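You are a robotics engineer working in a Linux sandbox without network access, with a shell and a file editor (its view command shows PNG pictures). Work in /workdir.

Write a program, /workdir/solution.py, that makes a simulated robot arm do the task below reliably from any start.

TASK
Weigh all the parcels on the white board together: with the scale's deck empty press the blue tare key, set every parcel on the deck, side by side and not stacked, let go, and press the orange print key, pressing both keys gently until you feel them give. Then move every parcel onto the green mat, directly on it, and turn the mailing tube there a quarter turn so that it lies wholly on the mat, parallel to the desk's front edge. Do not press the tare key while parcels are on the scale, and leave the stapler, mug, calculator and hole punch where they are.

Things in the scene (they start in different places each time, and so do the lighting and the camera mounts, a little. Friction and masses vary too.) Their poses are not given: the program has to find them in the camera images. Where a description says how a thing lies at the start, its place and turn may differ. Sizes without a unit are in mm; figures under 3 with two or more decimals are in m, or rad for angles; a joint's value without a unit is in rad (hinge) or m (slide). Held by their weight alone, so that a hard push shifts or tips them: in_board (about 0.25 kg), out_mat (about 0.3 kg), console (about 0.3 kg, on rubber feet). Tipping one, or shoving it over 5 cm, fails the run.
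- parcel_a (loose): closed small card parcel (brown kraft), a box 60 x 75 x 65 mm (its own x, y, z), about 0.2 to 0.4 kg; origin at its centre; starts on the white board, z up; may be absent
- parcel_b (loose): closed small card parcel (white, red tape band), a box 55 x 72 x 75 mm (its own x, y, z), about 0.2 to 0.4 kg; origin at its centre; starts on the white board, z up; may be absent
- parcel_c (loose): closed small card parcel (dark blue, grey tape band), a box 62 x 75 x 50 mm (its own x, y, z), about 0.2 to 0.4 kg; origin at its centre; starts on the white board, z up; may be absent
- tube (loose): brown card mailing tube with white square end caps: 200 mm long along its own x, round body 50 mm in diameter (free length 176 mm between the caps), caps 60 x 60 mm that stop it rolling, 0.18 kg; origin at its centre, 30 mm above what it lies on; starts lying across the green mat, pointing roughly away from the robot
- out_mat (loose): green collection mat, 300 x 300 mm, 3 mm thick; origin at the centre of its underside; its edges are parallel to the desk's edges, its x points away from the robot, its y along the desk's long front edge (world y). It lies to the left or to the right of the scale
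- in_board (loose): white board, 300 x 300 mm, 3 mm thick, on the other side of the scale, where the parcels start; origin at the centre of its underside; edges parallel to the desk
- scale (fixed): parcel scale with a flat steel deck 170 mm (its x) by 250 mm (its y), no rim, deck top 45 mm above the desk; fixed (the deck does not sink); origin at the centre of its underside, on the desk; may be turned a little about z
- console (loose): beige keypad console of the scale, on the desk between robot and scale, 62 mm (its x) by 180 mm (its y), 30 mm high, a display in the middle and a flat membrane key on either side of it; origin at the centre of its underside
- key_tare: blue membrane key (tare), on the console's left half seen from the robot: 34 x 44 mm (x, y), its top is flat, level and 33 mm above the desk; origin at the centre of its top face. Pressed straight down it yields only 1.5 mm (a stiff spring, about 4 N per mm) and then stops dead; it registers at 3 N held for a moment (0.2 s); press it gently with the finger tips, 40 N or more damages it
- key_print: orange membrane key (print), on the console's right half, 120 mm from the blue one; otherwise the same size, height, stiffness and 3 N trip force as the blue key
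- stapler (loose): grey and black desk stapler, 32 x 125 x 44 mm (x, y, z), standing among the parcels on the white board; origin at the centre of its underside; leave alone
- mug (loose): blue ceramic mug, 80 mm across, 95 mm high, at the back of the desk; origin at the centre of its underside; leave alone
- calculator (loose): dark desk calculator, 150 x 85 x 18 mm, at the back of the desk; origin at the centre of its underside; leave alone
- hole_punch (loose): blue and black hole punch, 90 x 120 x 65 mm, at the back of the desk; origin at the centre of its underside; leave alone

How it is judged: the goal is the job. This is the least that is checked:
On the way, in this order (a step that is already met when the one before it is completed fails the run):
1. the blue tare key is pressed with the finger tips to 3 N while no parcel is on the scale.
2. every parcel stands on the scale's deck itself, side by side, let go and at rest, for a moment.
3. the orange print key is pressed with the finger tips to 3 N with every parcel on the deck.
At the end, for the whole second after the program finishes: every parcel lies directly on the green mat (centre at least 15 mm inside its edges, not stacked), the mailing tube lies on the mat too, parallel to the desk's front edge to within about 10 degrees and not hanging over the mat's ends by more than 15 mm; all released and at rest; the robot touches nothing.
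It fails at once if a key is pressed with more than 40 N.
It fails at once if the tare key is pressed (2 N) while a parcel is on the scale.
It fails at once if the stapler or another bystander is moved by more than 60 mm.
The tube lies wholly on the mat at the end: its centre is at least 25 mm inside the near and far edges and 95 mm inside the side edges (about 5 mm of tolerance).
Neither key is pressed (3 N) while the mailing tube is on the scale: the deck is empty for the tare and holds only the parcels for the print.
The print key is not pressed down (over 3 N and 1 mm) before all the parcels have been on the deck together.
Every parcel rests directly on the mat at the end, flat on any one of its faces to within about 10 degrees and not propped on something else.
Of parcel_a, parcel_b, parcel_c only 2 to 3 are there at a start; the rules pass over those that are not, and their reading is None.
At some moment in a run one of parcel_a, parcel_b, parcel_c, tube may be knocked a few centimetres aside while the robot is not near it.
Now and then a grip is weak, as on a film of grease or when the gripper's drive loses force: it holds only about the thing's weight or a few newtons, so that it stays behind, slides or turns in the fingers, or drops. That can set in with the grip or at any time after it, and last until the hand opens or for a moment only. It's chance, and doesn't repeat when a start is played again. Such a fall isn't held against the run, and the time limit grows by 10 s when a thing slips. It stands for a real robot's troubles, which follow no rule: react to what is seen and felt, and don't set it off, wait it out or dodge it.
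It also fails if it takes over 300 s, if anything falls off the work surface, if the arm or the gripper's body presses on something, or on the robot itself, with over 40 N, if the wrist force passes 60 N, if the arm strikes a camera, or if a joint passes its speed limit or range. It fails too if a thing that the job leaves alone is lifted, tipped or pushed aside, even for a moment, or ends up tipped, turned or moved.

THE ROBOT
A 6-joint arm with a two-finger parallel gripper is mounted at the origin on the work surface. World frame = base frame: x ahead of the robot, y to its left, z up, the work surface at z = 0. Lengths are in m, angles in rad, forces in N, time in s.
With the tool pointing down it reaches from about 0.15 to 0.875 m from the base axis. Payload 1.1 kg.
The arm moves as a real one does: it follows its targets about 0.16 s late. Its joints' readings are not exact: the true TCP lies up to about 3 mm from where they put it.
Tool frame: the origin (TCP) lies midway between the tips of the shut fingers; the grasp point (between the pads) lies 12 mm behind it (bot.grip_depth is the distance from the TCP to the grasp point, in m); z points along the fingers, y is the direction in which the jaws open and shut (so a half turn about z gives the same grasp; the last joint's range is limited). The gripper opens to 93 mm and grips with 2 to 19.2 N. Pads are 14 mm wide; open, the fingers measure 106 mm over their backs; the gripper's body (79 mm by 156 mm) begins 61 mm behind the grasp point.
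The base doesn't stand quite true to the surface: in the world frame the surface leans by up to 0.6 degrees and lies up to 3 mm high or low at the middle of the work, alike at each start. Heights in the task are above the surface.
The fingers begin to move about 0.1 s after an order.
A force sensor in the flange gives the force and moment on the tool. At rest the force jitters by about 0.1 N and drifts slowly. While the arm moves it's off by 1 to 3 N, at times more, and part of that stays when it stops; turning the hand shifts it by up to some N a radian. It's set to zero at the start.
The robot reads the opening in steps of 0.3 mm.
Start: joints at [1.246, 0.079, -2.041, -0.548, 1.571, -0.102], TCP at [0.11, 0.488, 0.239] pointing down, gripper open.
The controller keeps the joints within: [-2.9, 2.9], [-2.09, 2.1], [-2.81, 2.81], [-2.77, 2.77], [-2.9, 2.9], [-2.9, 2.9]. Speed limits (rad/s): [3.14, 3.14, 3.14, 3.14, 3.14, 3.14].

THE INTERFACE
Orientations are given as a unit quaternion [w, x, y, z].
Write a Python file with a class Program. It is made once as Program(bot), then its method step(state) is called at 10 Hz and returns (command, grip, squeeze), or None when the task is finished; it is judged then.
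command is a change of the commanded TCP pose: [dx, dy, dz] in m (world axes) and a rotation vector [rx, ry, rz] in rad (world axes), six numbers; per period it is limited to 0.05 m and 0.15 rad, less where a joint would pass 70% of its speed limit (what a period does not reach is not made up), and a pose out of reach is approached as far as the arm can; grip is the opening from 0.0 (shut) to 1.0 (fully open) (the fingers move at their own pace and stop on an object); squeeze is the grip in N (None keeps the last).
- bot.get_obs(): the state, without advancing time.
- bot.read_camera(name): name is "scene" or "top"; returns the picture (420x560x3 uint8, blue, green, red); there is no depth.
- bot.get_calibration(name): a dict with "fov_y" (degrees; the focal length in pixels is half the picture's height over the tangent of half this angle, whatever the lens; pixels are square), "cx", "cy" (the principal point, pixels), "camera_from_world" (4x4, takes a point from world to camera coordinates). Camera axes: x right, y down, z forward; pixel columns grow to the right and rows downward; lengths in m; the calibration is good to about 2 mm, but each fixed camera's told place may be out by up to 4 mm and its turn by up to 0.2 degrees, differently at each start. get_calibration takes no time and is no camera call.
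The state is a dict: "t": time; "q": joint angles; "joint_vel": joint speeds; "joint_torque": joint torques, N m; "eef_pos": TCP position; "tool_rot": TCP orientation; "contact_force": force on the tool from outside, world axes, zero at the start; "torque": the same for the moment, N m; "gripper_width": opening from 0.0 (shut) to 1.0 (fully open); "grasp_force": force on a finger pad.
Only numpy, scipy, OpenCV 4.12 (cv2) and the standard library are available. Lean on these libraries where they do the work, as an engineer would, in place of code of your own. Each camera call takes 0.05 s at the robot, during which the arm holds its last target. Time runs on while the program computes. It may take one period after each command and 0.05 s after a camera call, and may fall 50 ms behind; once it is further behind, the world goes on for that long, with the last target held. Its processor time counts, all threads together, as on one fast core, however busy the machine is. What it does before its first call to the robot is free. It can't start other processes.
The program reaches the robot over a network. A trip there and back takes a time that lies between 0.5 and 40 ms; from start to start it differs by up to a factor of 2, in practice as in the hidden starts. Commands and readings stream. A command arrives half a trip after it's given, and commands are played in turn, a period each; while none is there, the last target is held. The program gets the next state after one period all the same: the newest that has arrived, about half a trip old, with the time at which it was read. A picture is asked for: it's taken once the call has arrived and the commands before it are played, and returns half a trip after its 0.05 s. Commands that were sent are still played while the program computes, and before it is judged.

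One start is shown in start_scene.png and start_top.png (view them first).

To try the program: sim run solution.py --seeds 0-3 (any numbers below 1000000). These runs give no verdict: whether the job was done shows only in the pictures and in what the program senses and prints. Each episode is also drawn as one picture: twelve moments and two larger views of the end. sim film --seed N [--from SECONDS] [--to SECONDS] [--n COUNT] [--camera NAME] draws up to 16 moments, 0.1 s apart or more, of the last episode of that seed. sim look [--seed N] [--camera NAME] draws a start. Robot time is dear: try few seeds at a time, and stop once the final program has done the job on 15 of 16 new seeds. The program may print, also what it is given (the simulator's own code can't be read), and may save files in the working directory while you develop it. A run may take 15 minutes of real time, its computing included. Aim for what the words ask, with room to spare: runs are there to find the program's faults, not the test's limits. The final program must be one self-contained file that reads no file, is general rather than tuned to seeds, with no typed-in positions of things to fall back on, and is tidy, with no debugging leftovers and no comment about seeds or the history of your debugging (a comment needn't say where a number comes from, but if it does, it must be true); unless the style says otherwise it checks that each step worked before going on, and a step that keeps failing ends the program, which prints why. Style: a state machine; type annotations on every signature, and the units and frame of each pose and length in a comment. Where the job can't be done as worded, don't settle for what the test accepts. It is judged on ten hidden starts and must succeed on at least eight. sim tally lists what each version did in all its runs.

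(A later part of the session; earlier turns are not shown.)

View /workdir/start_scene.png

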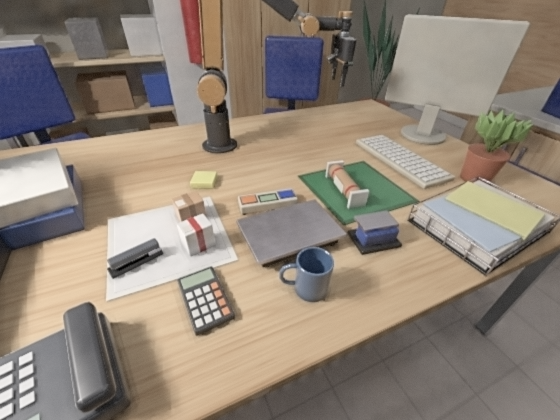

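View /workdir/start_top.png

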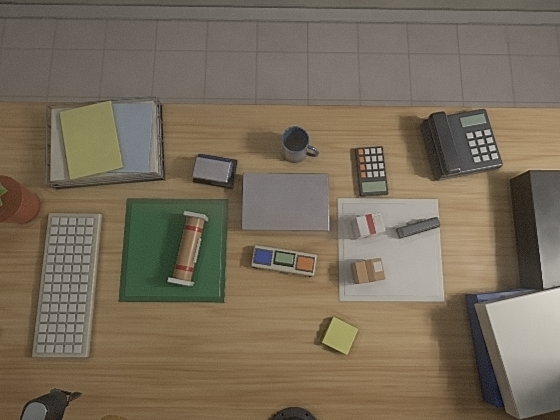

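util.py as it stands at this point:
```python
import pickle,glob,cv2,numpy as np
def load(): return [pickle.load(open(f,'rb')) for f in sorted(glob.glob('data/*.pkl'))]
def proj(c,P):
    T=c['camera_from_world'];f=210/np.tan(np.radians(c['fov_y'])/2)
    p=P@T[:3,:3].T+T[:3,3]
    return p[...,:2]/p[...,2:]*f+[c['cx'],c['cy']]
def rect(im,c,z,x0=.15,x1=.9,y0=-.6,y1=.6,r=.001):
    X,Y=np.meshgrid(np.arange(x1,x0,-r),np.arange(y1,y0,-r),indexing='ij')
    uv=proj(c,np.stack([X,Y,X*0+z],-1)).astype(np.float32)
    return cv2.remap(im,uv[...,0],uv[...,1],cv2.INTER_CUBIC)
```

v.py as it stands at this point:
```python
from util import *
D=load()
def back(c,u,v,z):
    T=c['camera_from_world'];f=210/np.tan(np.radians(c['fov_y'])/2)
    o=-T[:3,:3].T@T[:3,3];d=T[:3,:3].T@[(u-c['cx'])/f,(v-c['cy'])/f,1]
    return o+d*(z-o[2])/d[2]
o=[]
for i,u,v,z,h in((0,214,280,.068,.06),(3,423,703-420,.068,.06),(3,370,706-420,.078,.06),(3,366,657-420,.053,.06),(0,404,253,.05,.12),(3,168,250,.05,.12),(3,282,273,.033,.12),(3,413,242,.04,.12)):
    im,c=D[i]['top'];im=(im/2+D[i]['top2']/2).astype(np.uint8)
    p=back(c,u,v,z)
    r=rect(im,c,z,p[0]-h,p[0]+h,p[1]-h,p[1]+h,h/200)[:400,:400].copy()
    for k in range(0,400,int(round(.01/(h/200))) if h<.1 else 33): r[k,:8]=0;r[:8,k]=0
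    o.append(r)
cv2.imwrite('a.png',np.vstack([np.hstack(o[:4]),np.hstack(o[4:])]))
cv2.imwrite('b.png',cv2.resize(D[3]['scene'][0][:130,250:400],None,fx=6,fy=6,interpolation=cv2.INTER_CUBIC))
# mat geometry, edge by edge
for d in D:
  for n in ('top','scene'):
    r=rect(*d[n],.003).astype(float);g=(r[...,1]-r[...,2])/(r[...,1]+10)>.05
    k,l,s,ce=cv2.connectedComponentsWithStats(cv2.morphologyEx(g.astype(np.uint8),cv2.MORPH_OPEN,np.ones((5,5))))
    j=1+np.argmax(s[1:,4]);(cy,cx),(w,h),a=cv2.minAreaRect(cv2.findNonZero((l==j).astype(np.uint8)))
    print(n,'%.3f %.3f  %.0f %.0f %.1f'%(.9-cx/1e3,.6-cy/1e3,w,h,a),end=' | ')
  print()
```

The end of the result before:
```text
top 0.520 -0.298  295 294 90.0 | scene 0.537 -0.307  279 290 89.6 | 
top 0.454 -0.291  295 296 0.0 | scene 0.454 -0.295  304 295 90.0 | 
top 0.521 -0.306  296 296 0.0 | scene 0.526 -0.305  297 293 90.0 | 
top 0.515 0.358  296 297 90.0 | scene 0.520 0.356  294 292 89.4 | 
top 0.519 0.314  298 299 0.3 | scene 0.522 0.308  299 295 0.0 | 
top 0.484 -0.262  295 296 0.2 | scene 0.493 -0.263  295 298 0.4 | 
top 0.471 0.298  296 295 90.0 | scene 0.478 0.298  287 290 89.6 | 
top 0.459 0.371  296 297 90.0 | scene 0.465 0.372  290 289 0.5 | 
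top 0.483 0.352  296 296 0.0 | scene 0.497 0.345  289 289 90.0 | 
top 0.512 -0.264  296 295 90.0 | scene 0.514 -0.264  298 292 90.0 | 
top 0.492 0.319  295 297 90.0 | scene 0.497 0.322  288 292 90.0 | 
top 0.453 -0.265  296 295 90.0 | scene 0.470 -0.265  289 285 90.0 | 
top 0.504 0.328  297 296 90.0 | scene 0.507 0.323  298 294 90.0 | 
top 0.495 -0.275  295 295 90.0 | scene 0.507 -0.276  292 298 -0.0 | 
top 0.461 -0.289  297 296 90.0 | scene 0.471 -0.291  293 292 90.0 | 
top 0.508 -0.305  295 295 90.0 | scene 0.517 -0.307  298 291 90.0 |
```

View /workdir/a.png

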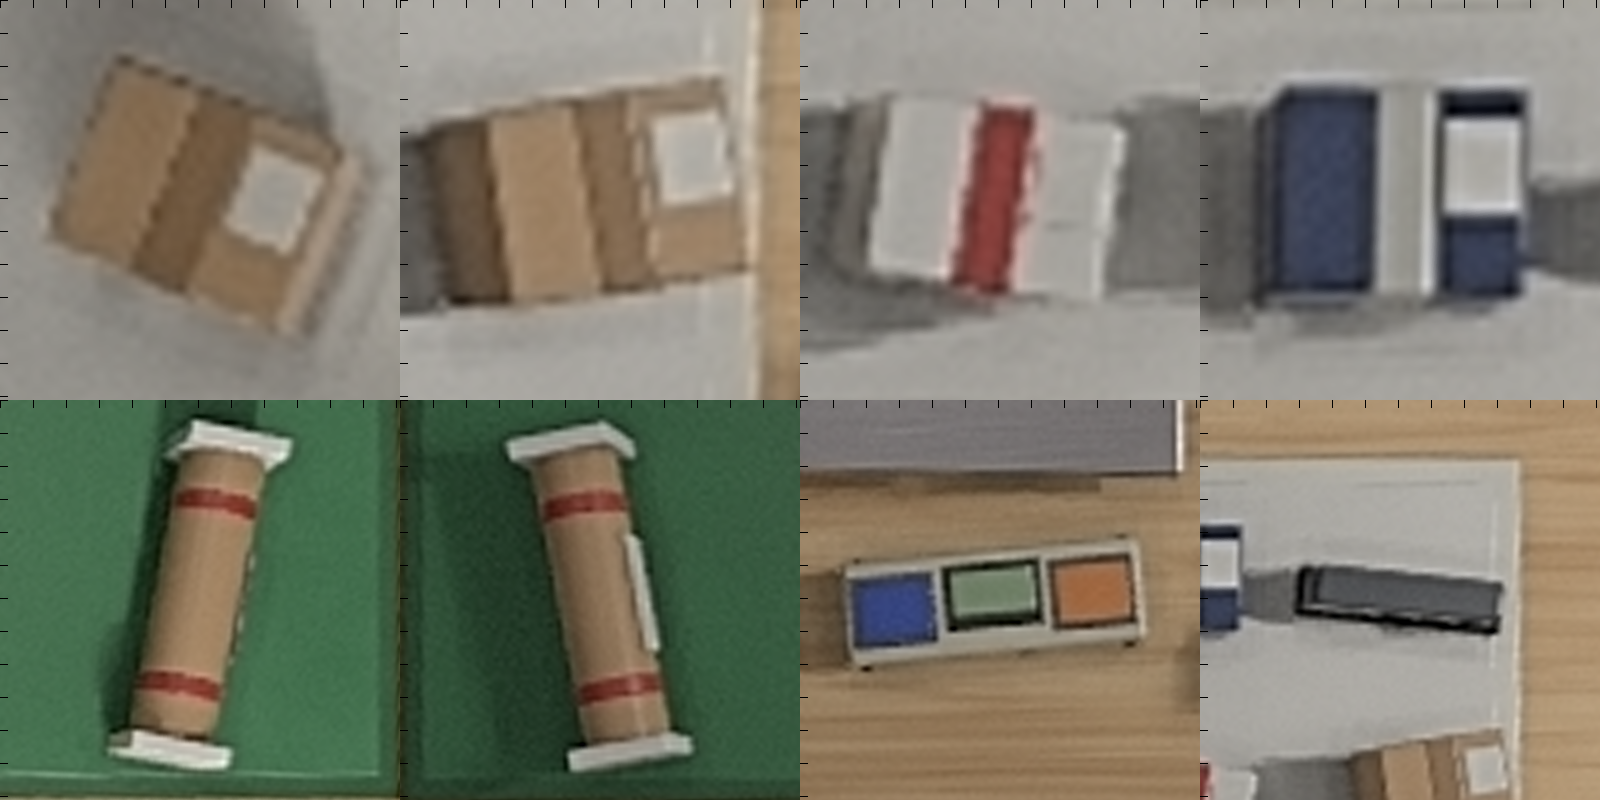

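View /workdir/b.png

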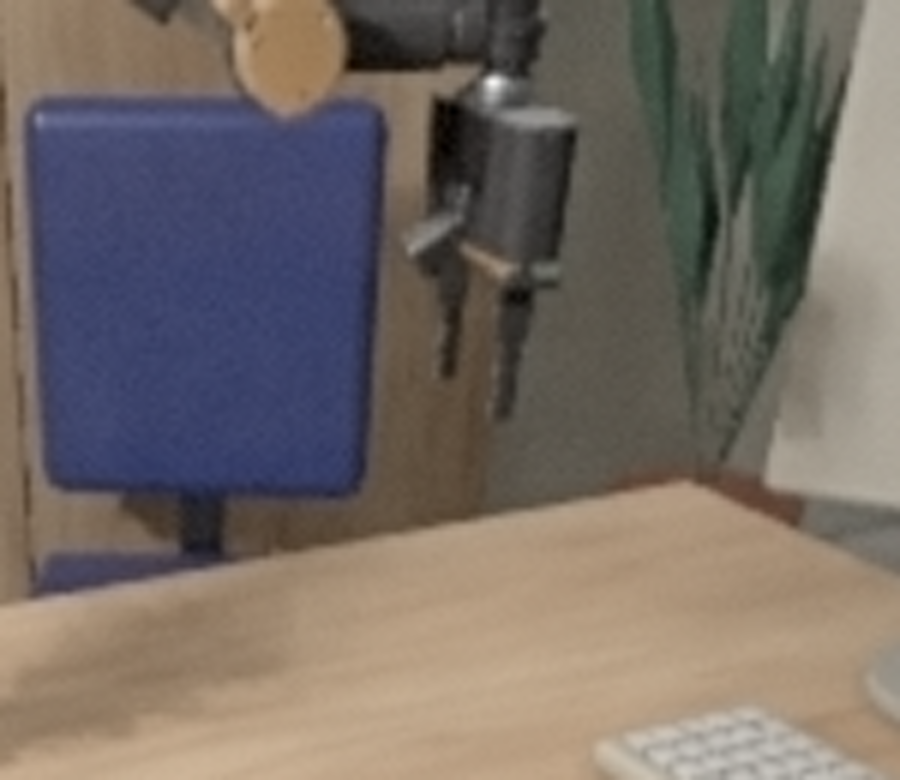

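```bash
cd /workdir; cat > v.py <<'E'
from util import *
D=load()
def f(i,n,u,v):
    p=cv2.blur(D[i][n][0].astype(np.float32),(3,3))[v,u]+8
    return '(%.2f %.2f %3.0f)'%(np.log(p[2]/p[1]),np.log(p[0]/p[1]),p[1])
L={'kraft':[(0,'top',207,277),(3,'top',417,284),(6,'top',360,238),(3,'top',409,285),(6,'scene',188,238),(6,'scene',190,250),(3,'scene',127,215),(0,'scene',300,176),(0,'top',404,253)],
'navy':[(0,'top',146,283),(3,'top',358,236),(6,'top',411,237),(6,'scene',127,253),(6,'scene',125,270),(3,'scene',206,216),(0,'scene',336,163)],
'red':[(0,'top',214,233),(3,'top',370,286),(6,'top',368,286),(6,'scene',170,197),(6,'scene',174,213),(3,'scene',183,182)],
'board':[(0,'top',190,300),(3,'top',390,262),(3,'top',395,287),(6,'top',400,305),(6,'scene',110,295),(3,'scene',140,262)],
'stapler':[(0,'top',163,237),(3,'top',413,242),(6,'top',422,285),(6,'scene',110,226),(3,'scene',140,232)],
'blue':[(0,'top',260,272),(3,'top',260,275)],'orange':[(0,'top',301,272),(3,'top',302,272)],
'green':[(0,'top',370,250),(3,'top',205,250),(0,'scene',180,250),(3,'scene',390,190)],
'wood':[(i,n,*p) for i in (0,1,4,6,10) for n,p in(('top',(380,340)),('scene',(130,150)))],
'deck':[(i,'top',285,212) for i in range(16)]}
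for k,l in L.items(): print(k,*[f(*a) for a in l])
print([ (np.median(d['top'][0][200:330,120:440,1]),np.median(d['scene'][0][150:300,100:400,1])) for d in D])
E
python3 v.py
```

```text
kraft (0.20 -0.27 116) (0.19 -0.24 135) (0.18 -0.22 140) (0.19 -0.23  88) (0.19 -0.18 133) (0.16 -0.15 125) (0.17 -0.18 118) (0.16 -0.13 115) (0.19 -0.26 140)
navy (-0.13 0.29  62) (-0.10 0.26  75) (-0.03 0.16  98) (-0.11 0.31  90) (-0.06 0.21 109) (-0.09 0.27  99) (-0.03 0.14  88)
red (0.72 -0.06  66) (0.68 -0.06  70) (0.57 -0.08  78) (0.53 -0.03  99) (0.42 -0.03 119) (0.54 -0.04 107)
board (0.01 -0.04 156) (0.01 -0.03 178) (0.02 -0.04 113) (0.02 -0.03 165) (0.02 -0.02 224) (0.01 -0.02 236)
stapler (-0.01 0.01  75) (-0.02 0.02  93) (0.01 0.00 101) (0.00 0.03 119) (-0.00 0.02 128)
blue (-0.22 0.56  89) (-0.22 0.58  75)
orange (0.40 -0.42 126) (0.41 -0.43 112)
green (-0.42 -0.31 121) (-0.44 -0.32  97) (-0.09 -0.08 194) (-0.29 -0.22 140)
wood (0.15 -0.25 174) (0.11 -0.13 232) (0.22 -0.25 125) (0.15 -0.14 169) (0.15 -0.24 154) (0.13 -0.16 197) (0.17 -0.22 147) (0.15 -0.16 167) (0.17 -0.24 142) (0.14 -0.17 181)
deck (-0.01 -0.02 141) (0.01 -0.01 127) (0.01 -0.01 107) (0.03 0.00 126) (0.03 0.03 126) (0.03 0.02 131) (0.04 0.01 149) (0.00 -0.02 120) (-0.01 0.01 133) (0.00 -0.03 128) (0.01 0.02 120) (-0.02 -0.03 148) (-0.02 -0.04 138) (0.01 -0.03 130) (0.01 0.02 125) (0.01 -0.02 151)
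[(np.float64(129.0), np.float64(166.0)), (np.float64(114.0), np.float64(148.0)), (np.float64(119.0), np.float64(160.0)), (np.float64(114.0), np.float64(166.0)), (np.float64(122.0), np.float64(157.0)), (np.float64(116.0), np.float64(152.0)), (np.float64(119.0), np.float64(155.0)), (np.float64(113.0), np.float64(153.0)), (np.float64(125.0), np.float64(167.0)), (np.float64(118.0), np.float64(162.0)), (np.float64(113.0), np.float64(164.0)), (np.float64(122.0), np.float64(156.0)), (np.float64(121.0), np.float64(162.0)), (np.float64(121.0), np.float64(160.0)), (np.float64(121.0), np.float64(163.0)), (np.float64(124.0), np.float64(166.0))]
```

```bash
cd /workdir; cat > p1.py <<'E'
"""Weigh parcels on a scale, then put them and a mailing tube on the collection mat.

Lengths are in m, angles in rad, forces in N and times in s. Poses are in the world frame
(x ahead of the robot, y to its left, z up from the desk) unless a comment names another.
"""
from __future__ import annotations

from collections import Counter
from collections.abc import Callable, Generator, Iterable, Sequence
from dataclasses import dataclass, replace
from enum import Enum, IntEnum, auto
from itertools import product
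from typing import Any

import cv2
import numpy as np
from scipy.spatial.transform import Rotation

Array = np.ndarray
cv2.setNumThreads(1)


class Failure(Exception):
    """The job cannot go on; the message says why."""


# --------------------------------------------------------------------------------------
# Models of the things on the desk
# --------------------------------------------------------------------------------------

class Paint(IntEnum):
    """Colours that the cameras tell apart."""
    PALE = 0
    DARK = auto()
    KRAFT = auto()
    RED = auto()
    NAVY = auto()
    GREEN = auto()
    BLUE = auto()
    ORANGE = auto()


def ticks(length: float, pitch: float) -> Array:
    """Centres of equal cells, about `pitch` (m) long, of a `length` (m) centred on zero."""
    count = max(1, round(length / pitch))
    return (np.arange(count) + 0.5) * length / count - length / 2


class Shape:
    """A thing's painted surface and edges as sample points, in m, in its own centred frame."""

    def __init__(self, size: Sequence[float], pitch: float) -> None:
        self.size = np.array(size)  # bounding box (m)
        self.pitch = pitch  # spacing of the samples (m)
        self.spots = np.empty((0, 8), np.float32)  # point, normal, area (m^2), paint
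        self.edges = np.empty((0, 13), np.float32)  # point, run (m), two normals, contrast

    def add_spot(self, point: Array, normal: Array, area: float, paint: Paint) -> None:
        """Add one surface sample of `area` (m^2) at `point` (m, own frame)."""
        self.spots = np.vstack([self.spots, np.float32([*point, *normal, area, paint])])

    def add_edge(self, start: Array, end: Array, left: Array, right: Array, contrast: float) -> None:
        """Add a line (m, own frame) between two faces; `contrast` weighs it when both show."""
        length = np.linalg.norm(end - start)
        shares = 0.5 + ticks(length, self.pitch) / length
        rows = [[*(start + s * (end - start)), *((end - start) / len(shares)), *left, *right, contrast]
                for s in shares]
        self.edges = np.vstack([self.edges, np.float32(rows)])

    def add_outline(self, centre: Sequence[float], size: Sequence[float]) -> None:
        """Add the outline of a flat patch facing up: `centre` xyz and `size` xy (m, own frame)."""
        up = np.array([0.0, 0.0, 1.0])
        corners = centre + np.array([[1, 1, 0], [-1, 1, 0], [-1, -1, 0], [1, -1, 0]]) * [*size, 0] / 2
        for start, end in zip(corners, np.roll(corners, 1, axis=0)):
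            self.add_edge(start, end, up, up, 1.0)

    def add_box(self, centre: Sequence[float], size: Sequence[float],
                paint: Callable[[Array], Paint]) -> None:
        """Add a box (m, own frame); `paint` gives the colour at a point of its surface."""
        axes, half = np.eye(3), np.array(size) / 2
        for i in range(3):
            j, k = (i + 1) % 3, (i + 2) % 3
            us, vs = ticks(size[j], self.pitch), ticks(size[k], self.pitch)
            for side, u, v in product((-1, 1), us, vs):
                point = centre + side * half[i] * axes[i] + u * axes[j] + v * axes[k]
                self.add_spot(point, side * axes[i], size[j] * size[k] / len(us) / len(vs), paint(point))
            for left, right in product((-axes[j], axes[j]), (-axes[k], axes[k])):
                middle = centre + (left + right) * half
                self.add_edge(middle - axes[i] * half, middle + axes[i] * half, left, right, 0.4)


def plain_shape(size: Sequence[float], paint: Paint, pitch: float) -> Shape:
    """A box of one colour; `size` and sample `pitch` in m."""
    shape = Shape(size, pitch)
    shape.add_box((0, 0, 0), size, lambda point: paint)
    return shape


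def parcel_shape(size: Sequence[float], card: Paint, tape: Paint) -> Shape:
    """A parcel of `size` (m) with a tape band round its middle and a label on its top."""
    band = 0.009  # half width of the tape (m)
    label_centre, label_size = (0.008, 0.014 - size[1] / 2, size[2] / 2), (0.030, 0.022)  # m, own frame

    def paint(point: Array) -> Paint:
        if np.all(np.abs(point - label_centre) < [label_size[0] / 2, label_size[1] / 2, 1e-4]):
            return Paint.PALE
        return tape if abs(point[1]) < band else card

    shape = Shape(size, 0.0105)
    shape.add_box((0, 0, 0), size, paint)
    if card != Paint.PALE:
        shape.add_outline(label_centre, label_size)
    x_axis, y_axis, z_axis = np.eye(3)
    for (normal, along), side, offset in product(((x_axis, z_axis), (z_axis, x_axis)), (-1, 1), (-band, band)):
        middle, half = side * normal * size / 2 + offset * y_axis, along * size / 2
        shape.add_edge(middle - half, middle + half, side * normal, side * normal, 1.0)
    return shape


def tube_shape() -> Shape:
    """The mailing tube: a round kraft body with two red rings, between white square caps."""
    radius, body, facets = 0.025, 0.176, 12  # m, m, count
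    ring, ring_half = 0.055, 0.006  # place along x and half width of the rings (m, own frame)
    shape = Shape((0.2, 0.06, 0.06), 0.016)
    for side in (-1, 1):
        shape.add_box((side * 0.094, 0, 0), (0.012, 0.06, 0.06), lambda point: Paint.PALE)
    angles = np.arange(2 * facets + 2) * np.pi / facets
    rays = np.column_stack([0 * angles, np.cos(angles), np.sin(angles)])
    x_axis = np.eye(3)[0]
    for before, corner, normal, after in ((rays[(i - 1) % (2 * facets)], *rays[i:i + 3])
                                          for i in range(0, 2 * facets, 2)):
        for x in ticks(body, shape.pitch):
            colour = Paint.RED if abs(abs(x) - ring) < ring_half + 0.002 else Paint.KRAFT
            shape.add_spot(x * x_axis + radius * normal, normal, shape.pitch * 2 * np.pi * radius / facets, colour)
        shape.add_edge(radius * corner - x_axis * body / 2, radius * corner + x_axis * body / 2, before, normal, 0.0)
        for side, offset in product((-1, 1), (-ring_half, ring_half)):
            shift = x_axis * (side * ring + offset)
            shape.add_edge(radius * corner + shift, radius * after + shift, normal, normal, 1.0)
    return shape


@dataclass(frozen=True)
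class Body:
    """A shape at a pose: `centre` (m, world) and `rotation` (own frame to world)."""
    shape: Shape
    centre: Array
    rotation: Array

    @property
    def corners(self) -> Array:
        """Corners of the bounding box (m, world)."""
        return self.centre + np.array(list(product((-0.5, 0.5), repeat=3))) * self.shape.size @ self.rotation.T

    @property
    def top(self) -> float:
        """Height of the highest corner (m, world)."""
        return float(self.corners[:, 2].max())

    @property
    def bottom(self) -> float:
        """Height of the lowest corner (m, world)."""
        return float(self.corners[:, 2].min())

    @property
    def yaw(self) -> float:
        """Heading of the own x axis (rad, world)."""
        return float(np.arctan2(self.rotation[1, 0], self.rotation[0, 0]))

    @property
    def tilt(self) -> float:
        """How far it is from lying flat on a face (rad)."""
        return float(np.arccos(min(1.0, np.abs(self.rotation[2]).max())))

    def clearance(self, points: Array) -> Array:
        """Level distance (m) of xy `points` (m, world) from the footprint, negative inside."""
        flat = np.delete(np.arange(3), np.argmax(np.abs(self.rotation[2])))
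        lying = self.rotation[:2, flat[np.argmin(np.abs(self.rotation[2, flat]))]]
        axes = turn(np.arctan2(lying[1], lying[0]))[:2, :2]
        half = ((self.corners - self.centre)[:, :2] @ axes).max(axis=0)
        beyond = np.abs((points - self.centre[:2]) @ axes) - half
        return np.linalg.norm(np.maximum(beyond, 0), axis=-1) + np.minimum(beyond.max(axis=-1), 0)


def turn(yaw: float | Array) -> Array:
    """Rotation matrix (or matrices) by `yaw` (rad) about world z."""
    return Rotation.from_rotvec(np.multiply.outer(yaw, [0.0, 0.0, 1.0])).as_matrix()


def wrap(angle: float, period: float) -> float:
    """The equivalent of `angle` (rad) nearest to zero."""
    return (angle + period / 2) % period - period / 2


SHEET, DECK_TOP, KEY_TOP = 0.003, 0.045, 0.033  # heights above the desk (m); SHEET is board and mat
KEY_SPACING = 0.120  # m
MAT = plain_shape((0.3, 0.3, SHEET), Paint.GREEN, 0.02)
BOARD = plain_shape((0.3, 0.3, SHEET), Paint.PALE, 0.02)
DECK = plain_shape((0.17, 0.25, 0.008), Paint.PALE, 0.015)
CONSOLE = Shape((0.062, 0.18, KEY_TOP), 0.01)
STAPLER = plain_shape((0.032, 0.125, 0.044), Paint.DARK, 0.01)
TUBE = "tube"
SHAPES = {TUBE: tube_shape(),
          "parcel_a": parcel_shape((0.060, 0.075, 0.065), Paint.KRAFT, Paint.KRAFT),
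          "parcel_b": parcel_shape((0.055, 0.072, 0.075), Paint.PALE, Paint.RED),
          "parcel_c": parcel_shape((0.062, 0.075, 0.050), Paint.NAVY, Paint.PALE)}
TELLTALE = {TUBE: Paint.KRAFT, "parcel_a": Paint.KRAFT, "parcel_b": Paint.RED, "parcel_c": Paint.NAVY}
FACES_UP = Rotation.from_euler("xy", [(0, 0), (180, 0), (90, 0), (-90, 0), (0, 90), (0, -90)], True).as_matrix()


# --------------------------------------------------------------------------------------
# Vision: fitting the models to both cameras' pictures
# --------------------------------------------------------------------------------------

def ramp(value: Array, zero: float, one: float) -> Array:
    """Soft threshold: 0 at `zero`, 1 at `one`."""
    return np.clip((value - zero) / (one - zero), 0, 1)


def log_colour(picture: Array) -> Array:
    """Per pixel: log red/green, log blue/green and log brightness relative to the median."""
    blue, green, red = cv2.split(np.log(cv2.GaussianBlur(picture, (0, 0), 0.6) + 8))
    return np.stack([red - green, blue - green, green - np.median(green[::4, ::4])])


def likeness(colour: Array) -> Array:
    """How much each pixel of a `log_colour` picture looks like each Paint, 0 to 1."""
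    red, blue, light = colour
    tint = np.hypot(red - 0.01, blue + 0.02)
    return np.stack([ramp(tint, 0.13, 0.08) * ramp(light, -0.55, -0.25),
                     ramp(tint, 0.16, 0.10) * ramp(light, 0.05, -0.2),
                     ramp(red, 0.07, 0.12) * ramp(red, 0.36, 0.28) * ramp(blue, -0.05, -0.10),
                     ramp(red, 0.22, 0.38) * ramp(blue, -0.25, -0.15),
                     ramp(blue - red, 0.07, 0.16) * ramp(blue, 0.02, 0.08),
                     ramp(red, -0.03, -0.10) * ramp(blue, 0.0, -0.05),
                     ramp(blue, 0.25, 0.45),
                     ramp(red, 0.26, 0.35) * ramp(blue, -0.22, -0.32)])


class Camera:
    """A fixed pinhole camera."""

    def __init__(self, calibration: dict[str, Any], rows: int) -> None:
        focal = rows / 2 / np.tan(np.radians(calibration["fov_y"]) / 2)  # pixels
        lens = np.array([[focal, 0, calibration["cx"]], [0, focal, calibration["cy"]], [0, 0, 1]])
        pose = np.asarray(calibration["camera_from_world"])
        self.matrix = lens @ pose[:3, :3]  # world directions to homogeneous pixels
        self.origin = -pose[:3, :3].T @ pose[:3, 3]  # m, world

    def project(self, points: Array) -> Array:
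        """Pixels (column, row) of `points` (m, world)."""
        rays = (points - self.origin) @ self.matrix.T
        return rays[..., :2] / rays[..., 2:]

    def at_height(self, point: Array, height: float | Array) -> Array:
        """Where the line of sight through `point` (m, world) is at `height` (m, world)."""
        ray = point - self.origin
        return self.origin + np.multiply.outer((height - self.origin[2]) / ray[2], ray)

    def silhouette(self, body: Body, frame: tuple[int, ...], grow: int) -> Array:
        """Mask of the pixels that the body's bounding box covers, widened by `grow` pixels."""
        mask = np.zeros(frame, np.uint8)
        cv2.fillConvexPoly(mask, cv2.convexHull(np.int32(np.round(self.project(body.corners)))), 1)
        return cv2.dilate(mask, None, iterations=grow) > 0


class View:
    """One picture, prepared for scoring poses against it."""

    def __init__(self, camera: Camera, picture: Array, empty: Array | None = None) -> None:
        """`empty` is the `log_colour` picture without loose things: what matches it is no evidence."""
        self.camera = camera
        self.colour = log_colour(picture)
        like = likeness(self.colour)
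        novelty = 1.0
        if empty is not None:
            red, blue, light = self.colour - empty
            novelty = np.maximum(ramp(np.hypot(red, blue), 0.03, 0.08), ramp(light, 0.10, 0.25))
            novelty = np.maximum(novelty, 0.5 * ramp(light, -0.10, -0.25))
        self.evidence = np.float32(like * novelty - 0.7 * (1 - like))  # paint, row, column
        smooth = cv2.GaussianBlur(picture, (0, 0), 0.6)
        dx, dy = (cv2.Sobel(smooth, cv2.CV_32F, *order, scale=1 / 8) for order in ((1, 0), (0, 1)))
        self.tensor = cv2.merge([cv2.transform(p, np.full((1, 3), 1 / 3)) for p in (dx * dx, dx * dy, dy * dy)])

    def claim(self, body: Body) -> None:
        """Take the pixels of a thing that has been found out of the evidence for others."""
        mask = self.camera.silhouette(body, self.colour.shape[1:], 1)
        self.evidence[:, mask] = np.minimum(self.evidence[:, mask], 0)

    def plan(self, paint: Paint, height: float) -> Array:
        """The evidence for a paint, resampled on the PLAN grid at `height` (m, world)."""
        pixels = np.float32(self.camera.project(np.dstack([PLAN, np.full(PLAN.shape[:2], height)])))
        return cv2.remap(self.evidence[paint], pixels, None, cv2.INTER_LINEAR)

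    def score(self, shape: Shape, centres: Array, rotations: Array) -> Array:
        """Agreement of the picture with the shape at each pose (m, world): colour plus edges."""
        rows = self.colour.shape[1]
        eye = np.float32(np.einsum("nij,ni->nj", rotations, self.camera.origin - centres))  # m, own frame
        matrix = np.float32(self.camera.matrix @ rotations)
        distance = np.linalg.norm(eye, axis=1, keepdims=True)
        mean_eye = eye.mean(axis=0)
        slack = np.linalg.norm(eye - mean_eye, axis=1).max() + shape.size.max()

        def facing(points: Array, normals: Array) -> Array:
            return (eye @ normals.T - (points * normals).sum(axis=1)) / distance

        def project(points: Array) -> tuple[Array, Array, Array]:
            rays = (matrix.reshape(-1, 3) @ points.T).reshape(len(eye), 3, -1) - matrix @ eye[:, :, None]
            return rays[:, 0] / rays[:, 2], rays[:, 1] / rays[:, 2], rays[:, 2]

        spots = shape.spots[shape.spots[:, 3:6] @ mean_eye > -slack]
        u, v, _ = project(spots[:, :3])
        seen = cv2.remap(self.evidence.reshape(-1, self.evidence.shape[2]), u,
                         np.clip(v, 0, rows - 1) + rows * spots[:, 7], cv2.INTER_LINEAR)
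        colour = (seen * np.maximum(facing(spots[:, :3], spots[:, 3:6]), 0)) @ spots[:, 6]

        edges = shape.edges[np.maximum(shape.edges[:, 6:9] @ mean_eye, shape.edges[:, 9:12] @ mean_eye) > -slack]
        u, v, depth = project(edges[:, :3])
        run = (matrix.reshape(-1, 3) @ edges[:, 3:6].T).reshape(len(eye), 3, -1)
        du, dv = run[:, 0] - u * run[:, 2], run[:, 1] - v * run[:, 2]
        span = du * du + dv * dv + 1e-9
        xx, xy, yy = cv2.split(cv2.remap(self.tensor, u, v, cv2.INTER_LINEAR))
        across = np.sqrt(np.maximum(xx * dv * dv - 2 * xy * du * dv + yy * du * du, 0) / span)
        left, right = (ramp(facing(edges[:, :3], edges[:, k:k + 3]), 0.0, 0.15) for k in (6, 9))
        weight = np.abs(left - right) + np.minimum(left, right) * edges[:, 12]
        focal = np.float32(np.linalg.norm(np.cross(self.camera.matrix[0], self.camera.matrix[2])))
        outline = ((across / (across + 12) - 0.2) * weight * np.sqrt(span)).sum(axis=1) / focal
        return colour + EDGE_WORTH * outline


EDGE_WORTH = 0.03  # a sharp edge counts like a strip of the right colour this wide (m)
PLAN_PITCH = 0.004  # m
PLAN = np.stack(np.meshgrid(np.arange(0.22, 0.86, PLAN_PITCH), np.arange(-0.64, 0.64, PLAN_PITCH),
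                            indexing="ij"), axis=-1)  # xy grid over the part of the desk in reach (m, world)


def peak(plan: Array, window: Sequence[float], allowed: Array | bool = True) -> tuple[Array, float]:
    """Centre (m, world xy) and mean of the best `window` (m, xy) of a map on the PLAN grid."""
    cells = [round(side / PLAN_PITCH) | 1 for side in window[::-1]]
    mean = np.where(allowed, cv2.GaussianBlur(cv2.blur(plan, cells), (0, 0), 1.5), -1)
    best = np.unravel_index(np.argmax(mean), mean.shape)
    return PLAN[best], float(mean[best])


def total_score(views: Sequence[View], shape: Shape, centres: Array, rotations: Array) -> Array:
    """Summed score of poses (m, world) in all the views."""
    return sum(view.score(shape, centres, rotations) for view in views)


def refine(views: Sequence[View], body: Body, spread: Sequence[float], rounds: int = 7,
           count: int = 80) -> tuple[Body, float]:
    """Cross-entropy search round a pose; `spread` is xyz (m) and a rotation vector (rad), world."""
    random = np.random.default_rng(0)
    mean, covariance = np.zeros(6), np.diag(np.square(spread))
    for _ in range(rounds):
        steps = random.multivariate_normal(mean, covariance, count)
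        scores = total_score(views, body.shape, body.centre + steps[:, :3],
                             Rotation.from_rotvec(steps[:, 3:]).as_matrix() @ body.rotation)
        elite = steps[np.argsort(scores)[-count // 7:]]
        covariance = 0.75 * np.cov(elite.T) + 0.25 * covariance
        mean = elite.mean(axis=0)
    best = Body(body.shape, body.centre + mean[:3], Rotation.from_rotvec(mean[3:]).as_matrix() @ body.rotation)
    return best, float(total_score(views, best.shape, best.centre[None], best.rotation[None])[0])


def sweep(views: Sequence[View], body: Body, reach: float, pitch: float, yaws: Iterable[float]) -> tuple[Body, float]:
    """Best pose on a level grid of `pitch` (m) within `reach` (m) of a body, turned by `yaws` (rad)."""
    steps = np.arange(-reach, reach + pitch / 2, pitch)
    centres = body.centre + np.array([(x, y, 0) for x, y in product(steps, steps) if np.hypot(x, y) < 1.2 * reach])
    best, best_score = body, -np.inf
    for rotation in turn(np.array(list(yaws))) @ body.rotation:
        scores = total_score(views, body.shape, centres, np.broadcast_to(rotation, (len(centres), 3, 3)))
        if scores.max() > best_score:
            best, best_score = Body(body.shape, centres[np.argmax(scores)], rotation), float(scores.max())
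    return best, best_score


LEVEL = (0.004, 0.004, 0, 0, 0, 0.08)  # search spread for a thing that lies flat (m and rad, world)
FREE = (0.005, 0.005, 0.008, 0.2, 0.2, 0.1)  # and for one that may be propped up


def find_fixture(view: View, shape: Shape, paint: Paint, top: float, allowed: Array | bool, name: str) -> Body:
    """Find a flat thing of one colour, with its upper face at `top` (m, world), on `allowed` PLAN cells."""
    place, share = peak(view.plan(paint, top), shape.size[:2], allowed)
    if share < 0.2:
        raise Failure(f"cannot see the {name}")
    body = Body(shape, np.array([*place, top - shape.size[2] / 2]), np.eye(3))
    body, _ = sweep([view], body, 0.016, 0.004, np.radians(np.arange(-12, 13, 3)))
    return refine([view], body, (0.002, 0.002, 0, 0, 0, 0.02))[0]


def find_keys(view: View) -> dict[Paint, Array]:
    """Centres of the top faces of the tare (BLUE) and print (ORANGE) keys (m, world)."""
    plans = {paint: np.maximum(view.plan(paint, KEY_TOP), 0) for paint in (Paint.BLUE, Paint.ORANGE)}
    beside = cv2.dilate(cv2.blur(plans[Paint.ORANGE], (9, 7)), np.ones((25, 7), np.uint8))
    beside = np.roll(beside, round(KEY_SPACING / PLAN_PITCH), axis=1)
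    keys, allowed = {}, beside > 0.4
    for paint, plan in plans.items():
        place, share = peak(plan, (0.034, 0.044), allowed)
        if share < 0.3:
            raise Failure(f"cannot see the {paint.name.lower()} key")
        near = np.linalg.norm(PLAN - place, axis=-1)
        keys[paint] = np.array([*np.average(PLAN[near < 0.034], axis=0, weights=plan[near < 0.034]), KEY_TOP])
        allowed = np.abs(near - KEY_SPACING) < 0.015
    return keys


class Desk:
    """What the cameras know: the fixtures, found once, and the loose things, found at every look."""

    def __init__(self, cameras: Sequence[Camera], pictures: Sequence[Array]) -> None:
        """`cameras` and `pictures` are the top one, then the scene one."""
        self.cameras = cameras
        top, scene = views = [View(camera, picture) for camera, picture in zip(cameras, pictures)]
        self.keys = find_keys(top)
        self.console = self.console_at(self.keys)
        self.mat = find_fixture(top, MAT, Paint.GREEN, SHEET, True, "green mat")
        ahead, aside = np.moveaxis(PLAN - self.console.centre[:2], -1, 0)
        self.deck = find_fixture(top, DECK, Paint.PALE, DECK_TOP,
                                 (ahead > 0.1) & (ahead < 0.3) & (np.abs(aside) < 0.1), "scale")
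        across = (PLAN[..., 1] - self.deck.centre[1]) * np.sign(self.deck.centre[1] - self.mat.centre[1])
        self.board = find_fixture(top, BOARD, Paint.PALE, SHEET, (across > 0.25) & (across < 0.42), "white board")
        self.align(scene)
        self.empty = [self.cleared(view) for view in views]
        self.things: dict[str, Body] = {}
        self.survey(pictures)

    @staticmethod
    def console_at(keys: dict[Paint, Array]) -> Body:
        """The console that carries keys at these places (m, world)."""
        middle, left = (keys[Paint.BLUE] + keys[Paint.ORANGE]) / 2, keys[Paint.BLUE] - keys[Paint.ORANGE]
        return Body(CONSOLE, middle * [1, 1, 0.5], turn(np.arctan2(-left[0], left[1])))

    def align(self, scene: View) -> None:
        """Shift the scene camera so that it sees the fixtures where the top camera does."""
        shift = np.zeros(3)  # m, world
        for pitch in (0.004, 0.002, 0.001):
            shifts = shift + pitch * np.array(list(product(range(-3, 4), repeat=3)))
            scores = sum(scene.score(body.shape, body.centre - shifts, np.tile(body.rotation, (len(shifts), 1, 1)))
                         for body in (self.mat, self.deck, self.board))
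            shift = shifts[np.argmax(scores)]
        self.shift = shift
        scene.camera.origin = scene.camera.origin + shift

    def cleared(self, view: View) -> Array:
        """The view's `log_colour` picture with the board and the mat painted over, as if bare."""
        empty = view.colour.copy()
        for sheet in (self.board, self.mat):
            mask = view.camera.silhouette(sheet, empty.shape[1:], 0)
            empty[:, mask] = np.median(empty[:, mask], axis=1, keepdims=True)
        return empty

    def views(self, pictures: Sequence[Array]) -> list[View]:
        """The pictures, prepared for finding loose things."""
        return [View(*parts) for parts in zip(self.cameras, pictures, self.empty)]

    def floor(self, place: Array) -> float:
        """Height (m, world) of the fixed surface at `place` (m, world)."""
        under = [body.top for body in (self.deck, self.console, self.mat, self.board) if body.clearance(place[:2]) < 0]
        return max(under, default=0.0)

    def survey(self, pictures: Sequence[Array]) -> None:
        """Find the tube on the mat, and the stapler and whichever parcels there are on the board."""
        views = self.views(pictures)
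        self.q = {}
        for name, shape in SHAPES.items():
            sheet = self.mat if name == TUBE else self.board
            body, match = self.search(views, name, sheet.clearance(PLAN) < 0.02, FACES_UP[:1])
            self.q[name] = match
            if match > MIN_MATCH:
                self.things[name] = body
                for view in views:
                    view.claim(body)
        bare = View(self.cameras[0], pictures[0])
        for body in self.things.values():
            bare.claim(body)
        place, _ = peak(bare.plan(Paint.DARK, 0.04), (0.02, 0.08), self.board.clearance(PLAN) < -0.01)
        views = [bare, View(self.cameras[1], pictures[1])]
        body = Body(STAPLER, np.array([*place, SHEET + STAPLER.size[2] / 2]), np.eye(3))
        body, _ = sweep(views, body, 0.035, 0.007, np.radians(np.arange(-90, 90, 10)))
        self.stapler, score = refine(views, body, LEVEL)
        self.q['st'] = score / self.worth(STAPLER)

    @staticmethod
    def worth(shape: Shape) -> float:
        """The score of a typical clear sighting of the shape: its surface area (m^2), scaled."""
        return float(shape.spots[:, 6].sum())

    def search(self, views: Sequence[View], name: str, allowed: Array, faces: Array) -> tuple[Body | None, float]:
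        """Best pose of a thing on `allowed` PLAN cells, lying on one of `faces`, and how well it matches."""
        shape, top = SHAPES[name], views[0]
        plan = np.maximum(top.plan(TELLTALE[name], 0.06), 0)
        window = (0.12, 0.12) if name == TUBE else (0.05, 0.05)
        place, share = peak(plan, window, allowed)
        if share < 0.05:
            return None, 0.0
        sight = np.array([*place, 0.06])
        fits = []
        for face in faces:
            height = np.abs(face[2]) @ shape.size
            floor = self.floor(top.camera.at_height(sight, DECK_TOP + height))
            centre = top.camera.at_height(sight, floor + 0.85 * height) * [1, 1, 0] + [0, 0, floor + height / 2]
            yaws = np.arange(0, 180, 7.5) if name == TUBE else np.arange(0, 360, 15)
            body, _ = sweep(views, Body(shape, centre, face), 0.018, 0.006, np.radians(yaws))
            fits.append(refine(views, body, LEVEL))
        body, score = max(fits, key=lambda fit: fit[1])
        return body, score / self.worth(shape)


MIN_MATCH = 0.2
E
cat > t1.py <<'E'
import sys,time,os
os.environ['OPENBLAS_NUM_THREADS']='1'
from util import *
import p1 as S
def draw(im,cam,bodies,k=4):
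    im=cv2.resize(im,None,fx=k,fy=k,interpolation=cv2.INTER_CUBIC)
    for b in bodies:
        c=(cam.project(b.corners)+.5)*k-.5
        for i in range(8):
            for j in(1,2,4):
                if not i&j: cv2.line(im,tuple(np.int32(c[i]*16)),tuple(np.int32(c[i|j]*16)),(0,255,255),1,cv2.LINE_AA,4)
    return im
if __name__=='__main__':
  out=[]
  for i,d in enumerate(load()):
    cams=[S.Camera(d[n][1],420) for n in('top','scene')]
    pics=[np.float32(d['top'][0]/2+d['top2']/2),np.float32(d['scene'][0])]
    t=time.process_time();k=S.Desk(cams,pics);t=time.process_time()-t
    print(i,'%.2f'%t,{n:round(v,2) for n,v in k.q.items()},k.shift*1e3,'deck',k.deck.centre[:2].round(3),'yaws',np.degrees([k.deck.yaw,k.mat.yaw,k.board.yaw]).round(1),np.linalg.norm(k.keys[6]-k.keys[7]).round(4))
    B=[k.mat,k.board,k.deck,k.console,k.stapler,*k.things.values()]
    out.append(np.hstack([draw(np.uint8(pics[0]),cams[0],B,2)[330:700,200:960],draw(np.uint8(pics[1]),cams[1],B,2)[260:630,120:900]]))
  for j in range(4): cv2.imwrite(f'o{j}.png',np.vstack(out[4*j:4*j+4]))
E
python3 t1.py
```

```text
0 0.54 {'tube': 0.59, 'parcel_a': 0.62, 'parcel_b': 0.51, 'parcel_c': 0.75, 'st': 0.83} [-3.  7.  6.] deck [ 0.618 -0.005] yaws [ 0.7 -0.2  0. ] 0.1195
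1 0.49 {'tube': 0.58, 'parcel_a': 0.6, 'parcel_b': 0.44, 'parcel_c': 0.7, 'st': 0.77} [13.  1.  5.] deck [0.637 0.002] yaws [ 1.2 -0.3 -0.7] 0.1201
2 0.38 {'tube': 0.58, 'parcel_a': -0.15, 'parcel_b': 0.36, 'parcel_c': 0.78, 'st': 0.8} [10. -2.  8.] deck [0.635 0.05 ] yaws [-0.4 -0.1 -0.5] 0.12
3 0.43 {'tube': 0.62, 'parcel_a': 0.76, 'parcel_b': 0.42, 'parcel_c': 0.78, 'st': 0.71} [ 5. -5.  7.] deck [0.592 0.058] yaws [-1.1 -0.3  0.2] 0.1196
4 0.36 {'tube': 0.59, 'parcel_a': 0.76, 'parcel_b': 0.0, 'parcel_c': 0.76, 'st': 0.56} [0. 0. 3.] deck [0.647 0.011] yaws [ 0.5 -0.  -0.3] 0.1193
5 0.38 {'tube': 0.56, 'parcel_a': 0.6, 'parcel_b': 0.43, 'parcel_c': 0.7, 'st': 0.78} [-4. -1.  1.] deck [0.606 0.043] yaws [ 1.9 -0.1 -0.5] 0.1201
6 0.38 {'tube': 0.66, 'parcel_a': 0.78, 'parcel_b': 0.36, 'parcel_c': 0.77, 'st': 0.64} [ 0. -2.  4.] deck [0.622 0.008] yaws [-2.   0.1 -0.2] 0.1199
7 0.35 {'tube': 0.63, 'parcel_a': 0.8, 'parcel_b': 0.0, 'parcel_c': 0.78, 'st': 0.62} [ 2. -2.  3.] deck [0.653 0.026] yaws [-1.4  0.1 -0.4] 0.12
8 0.40 {'tube': 0.59, 'parcel_a': 0.81, 'parcel_b': 0.46, 'parcel_c': 0.57, 'st': 0.66} [ 2. -2. 10.] deck [0.646 0.006] yaws [-1.7 -0.  -0.4] 0.1201
9 0.35 {'tube': 0.58, 'parcel_a': 0.68, 'parcel_b': 0.0, 'parcel_c': 0.81, 'st': 0.72} [ 3. -1.  2.] deck [0.59 0.06] yaws [-0.6 -0.2  0.2] 0.1196
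10 0.40 {'tube': 0.62, 'parcel_a': 0.72, 'parcel_b': 0.31, 'parcel_c': 0.58, 'st': 0.51} [ 2. -4.  5.] deck [0.612 0.04 ] yaws [ 1.4 -0.5 -0.1] 0.1195
11 0.37 {'tube': 0.53, 'parcel_a': 0.01, 'parcel_b': 0.44, 'parcel_c': 0.86, 'st': 0.67} [ 3.  0. 10.] deck [0.605 0.062] yaws [-3.2  0.1  0.3] 0.12
12 0.38 {'tube': 0.58, 'parcel_a': 0.8, 'parcel_b': 0.43, 'parcel_c': 0.69, 'st': 0.71} [9. 0. 7.] deck [0.656 0.051] yaws [-1.5  0.3 -0.2] 0.1201
13 0.34 {'tube': 0.62, 'parcel_a': 0.69, 'parcel_b': 0.0, 'parcel_c': 0.78, 'st': 0.76} [-2.  0.  4.] deck [0.638 0.057] yaws [-0.9  0.3  1.1] 0.1201
14 0.36 {'tube': 0.56, 'parcel_a': 0.68, 'parcel_b': 0.47, 'parcel_c': 0.62, 'st': 0.73} [-1.  0.  4.] deck [0.623 0.04 ] yaws [-0.1  0.  -0. ] 0.1197
15 0.37 {'tube': 0.54, 'parcel_a': 0.7, 'parcel_b': 0.52, 'parcel_c': 0.66, 'st': 0.76} [1. 1. 5.] deck [ 0.603 -0.012] yaws [ 2.1 -0.   0.4] 0.1198
```

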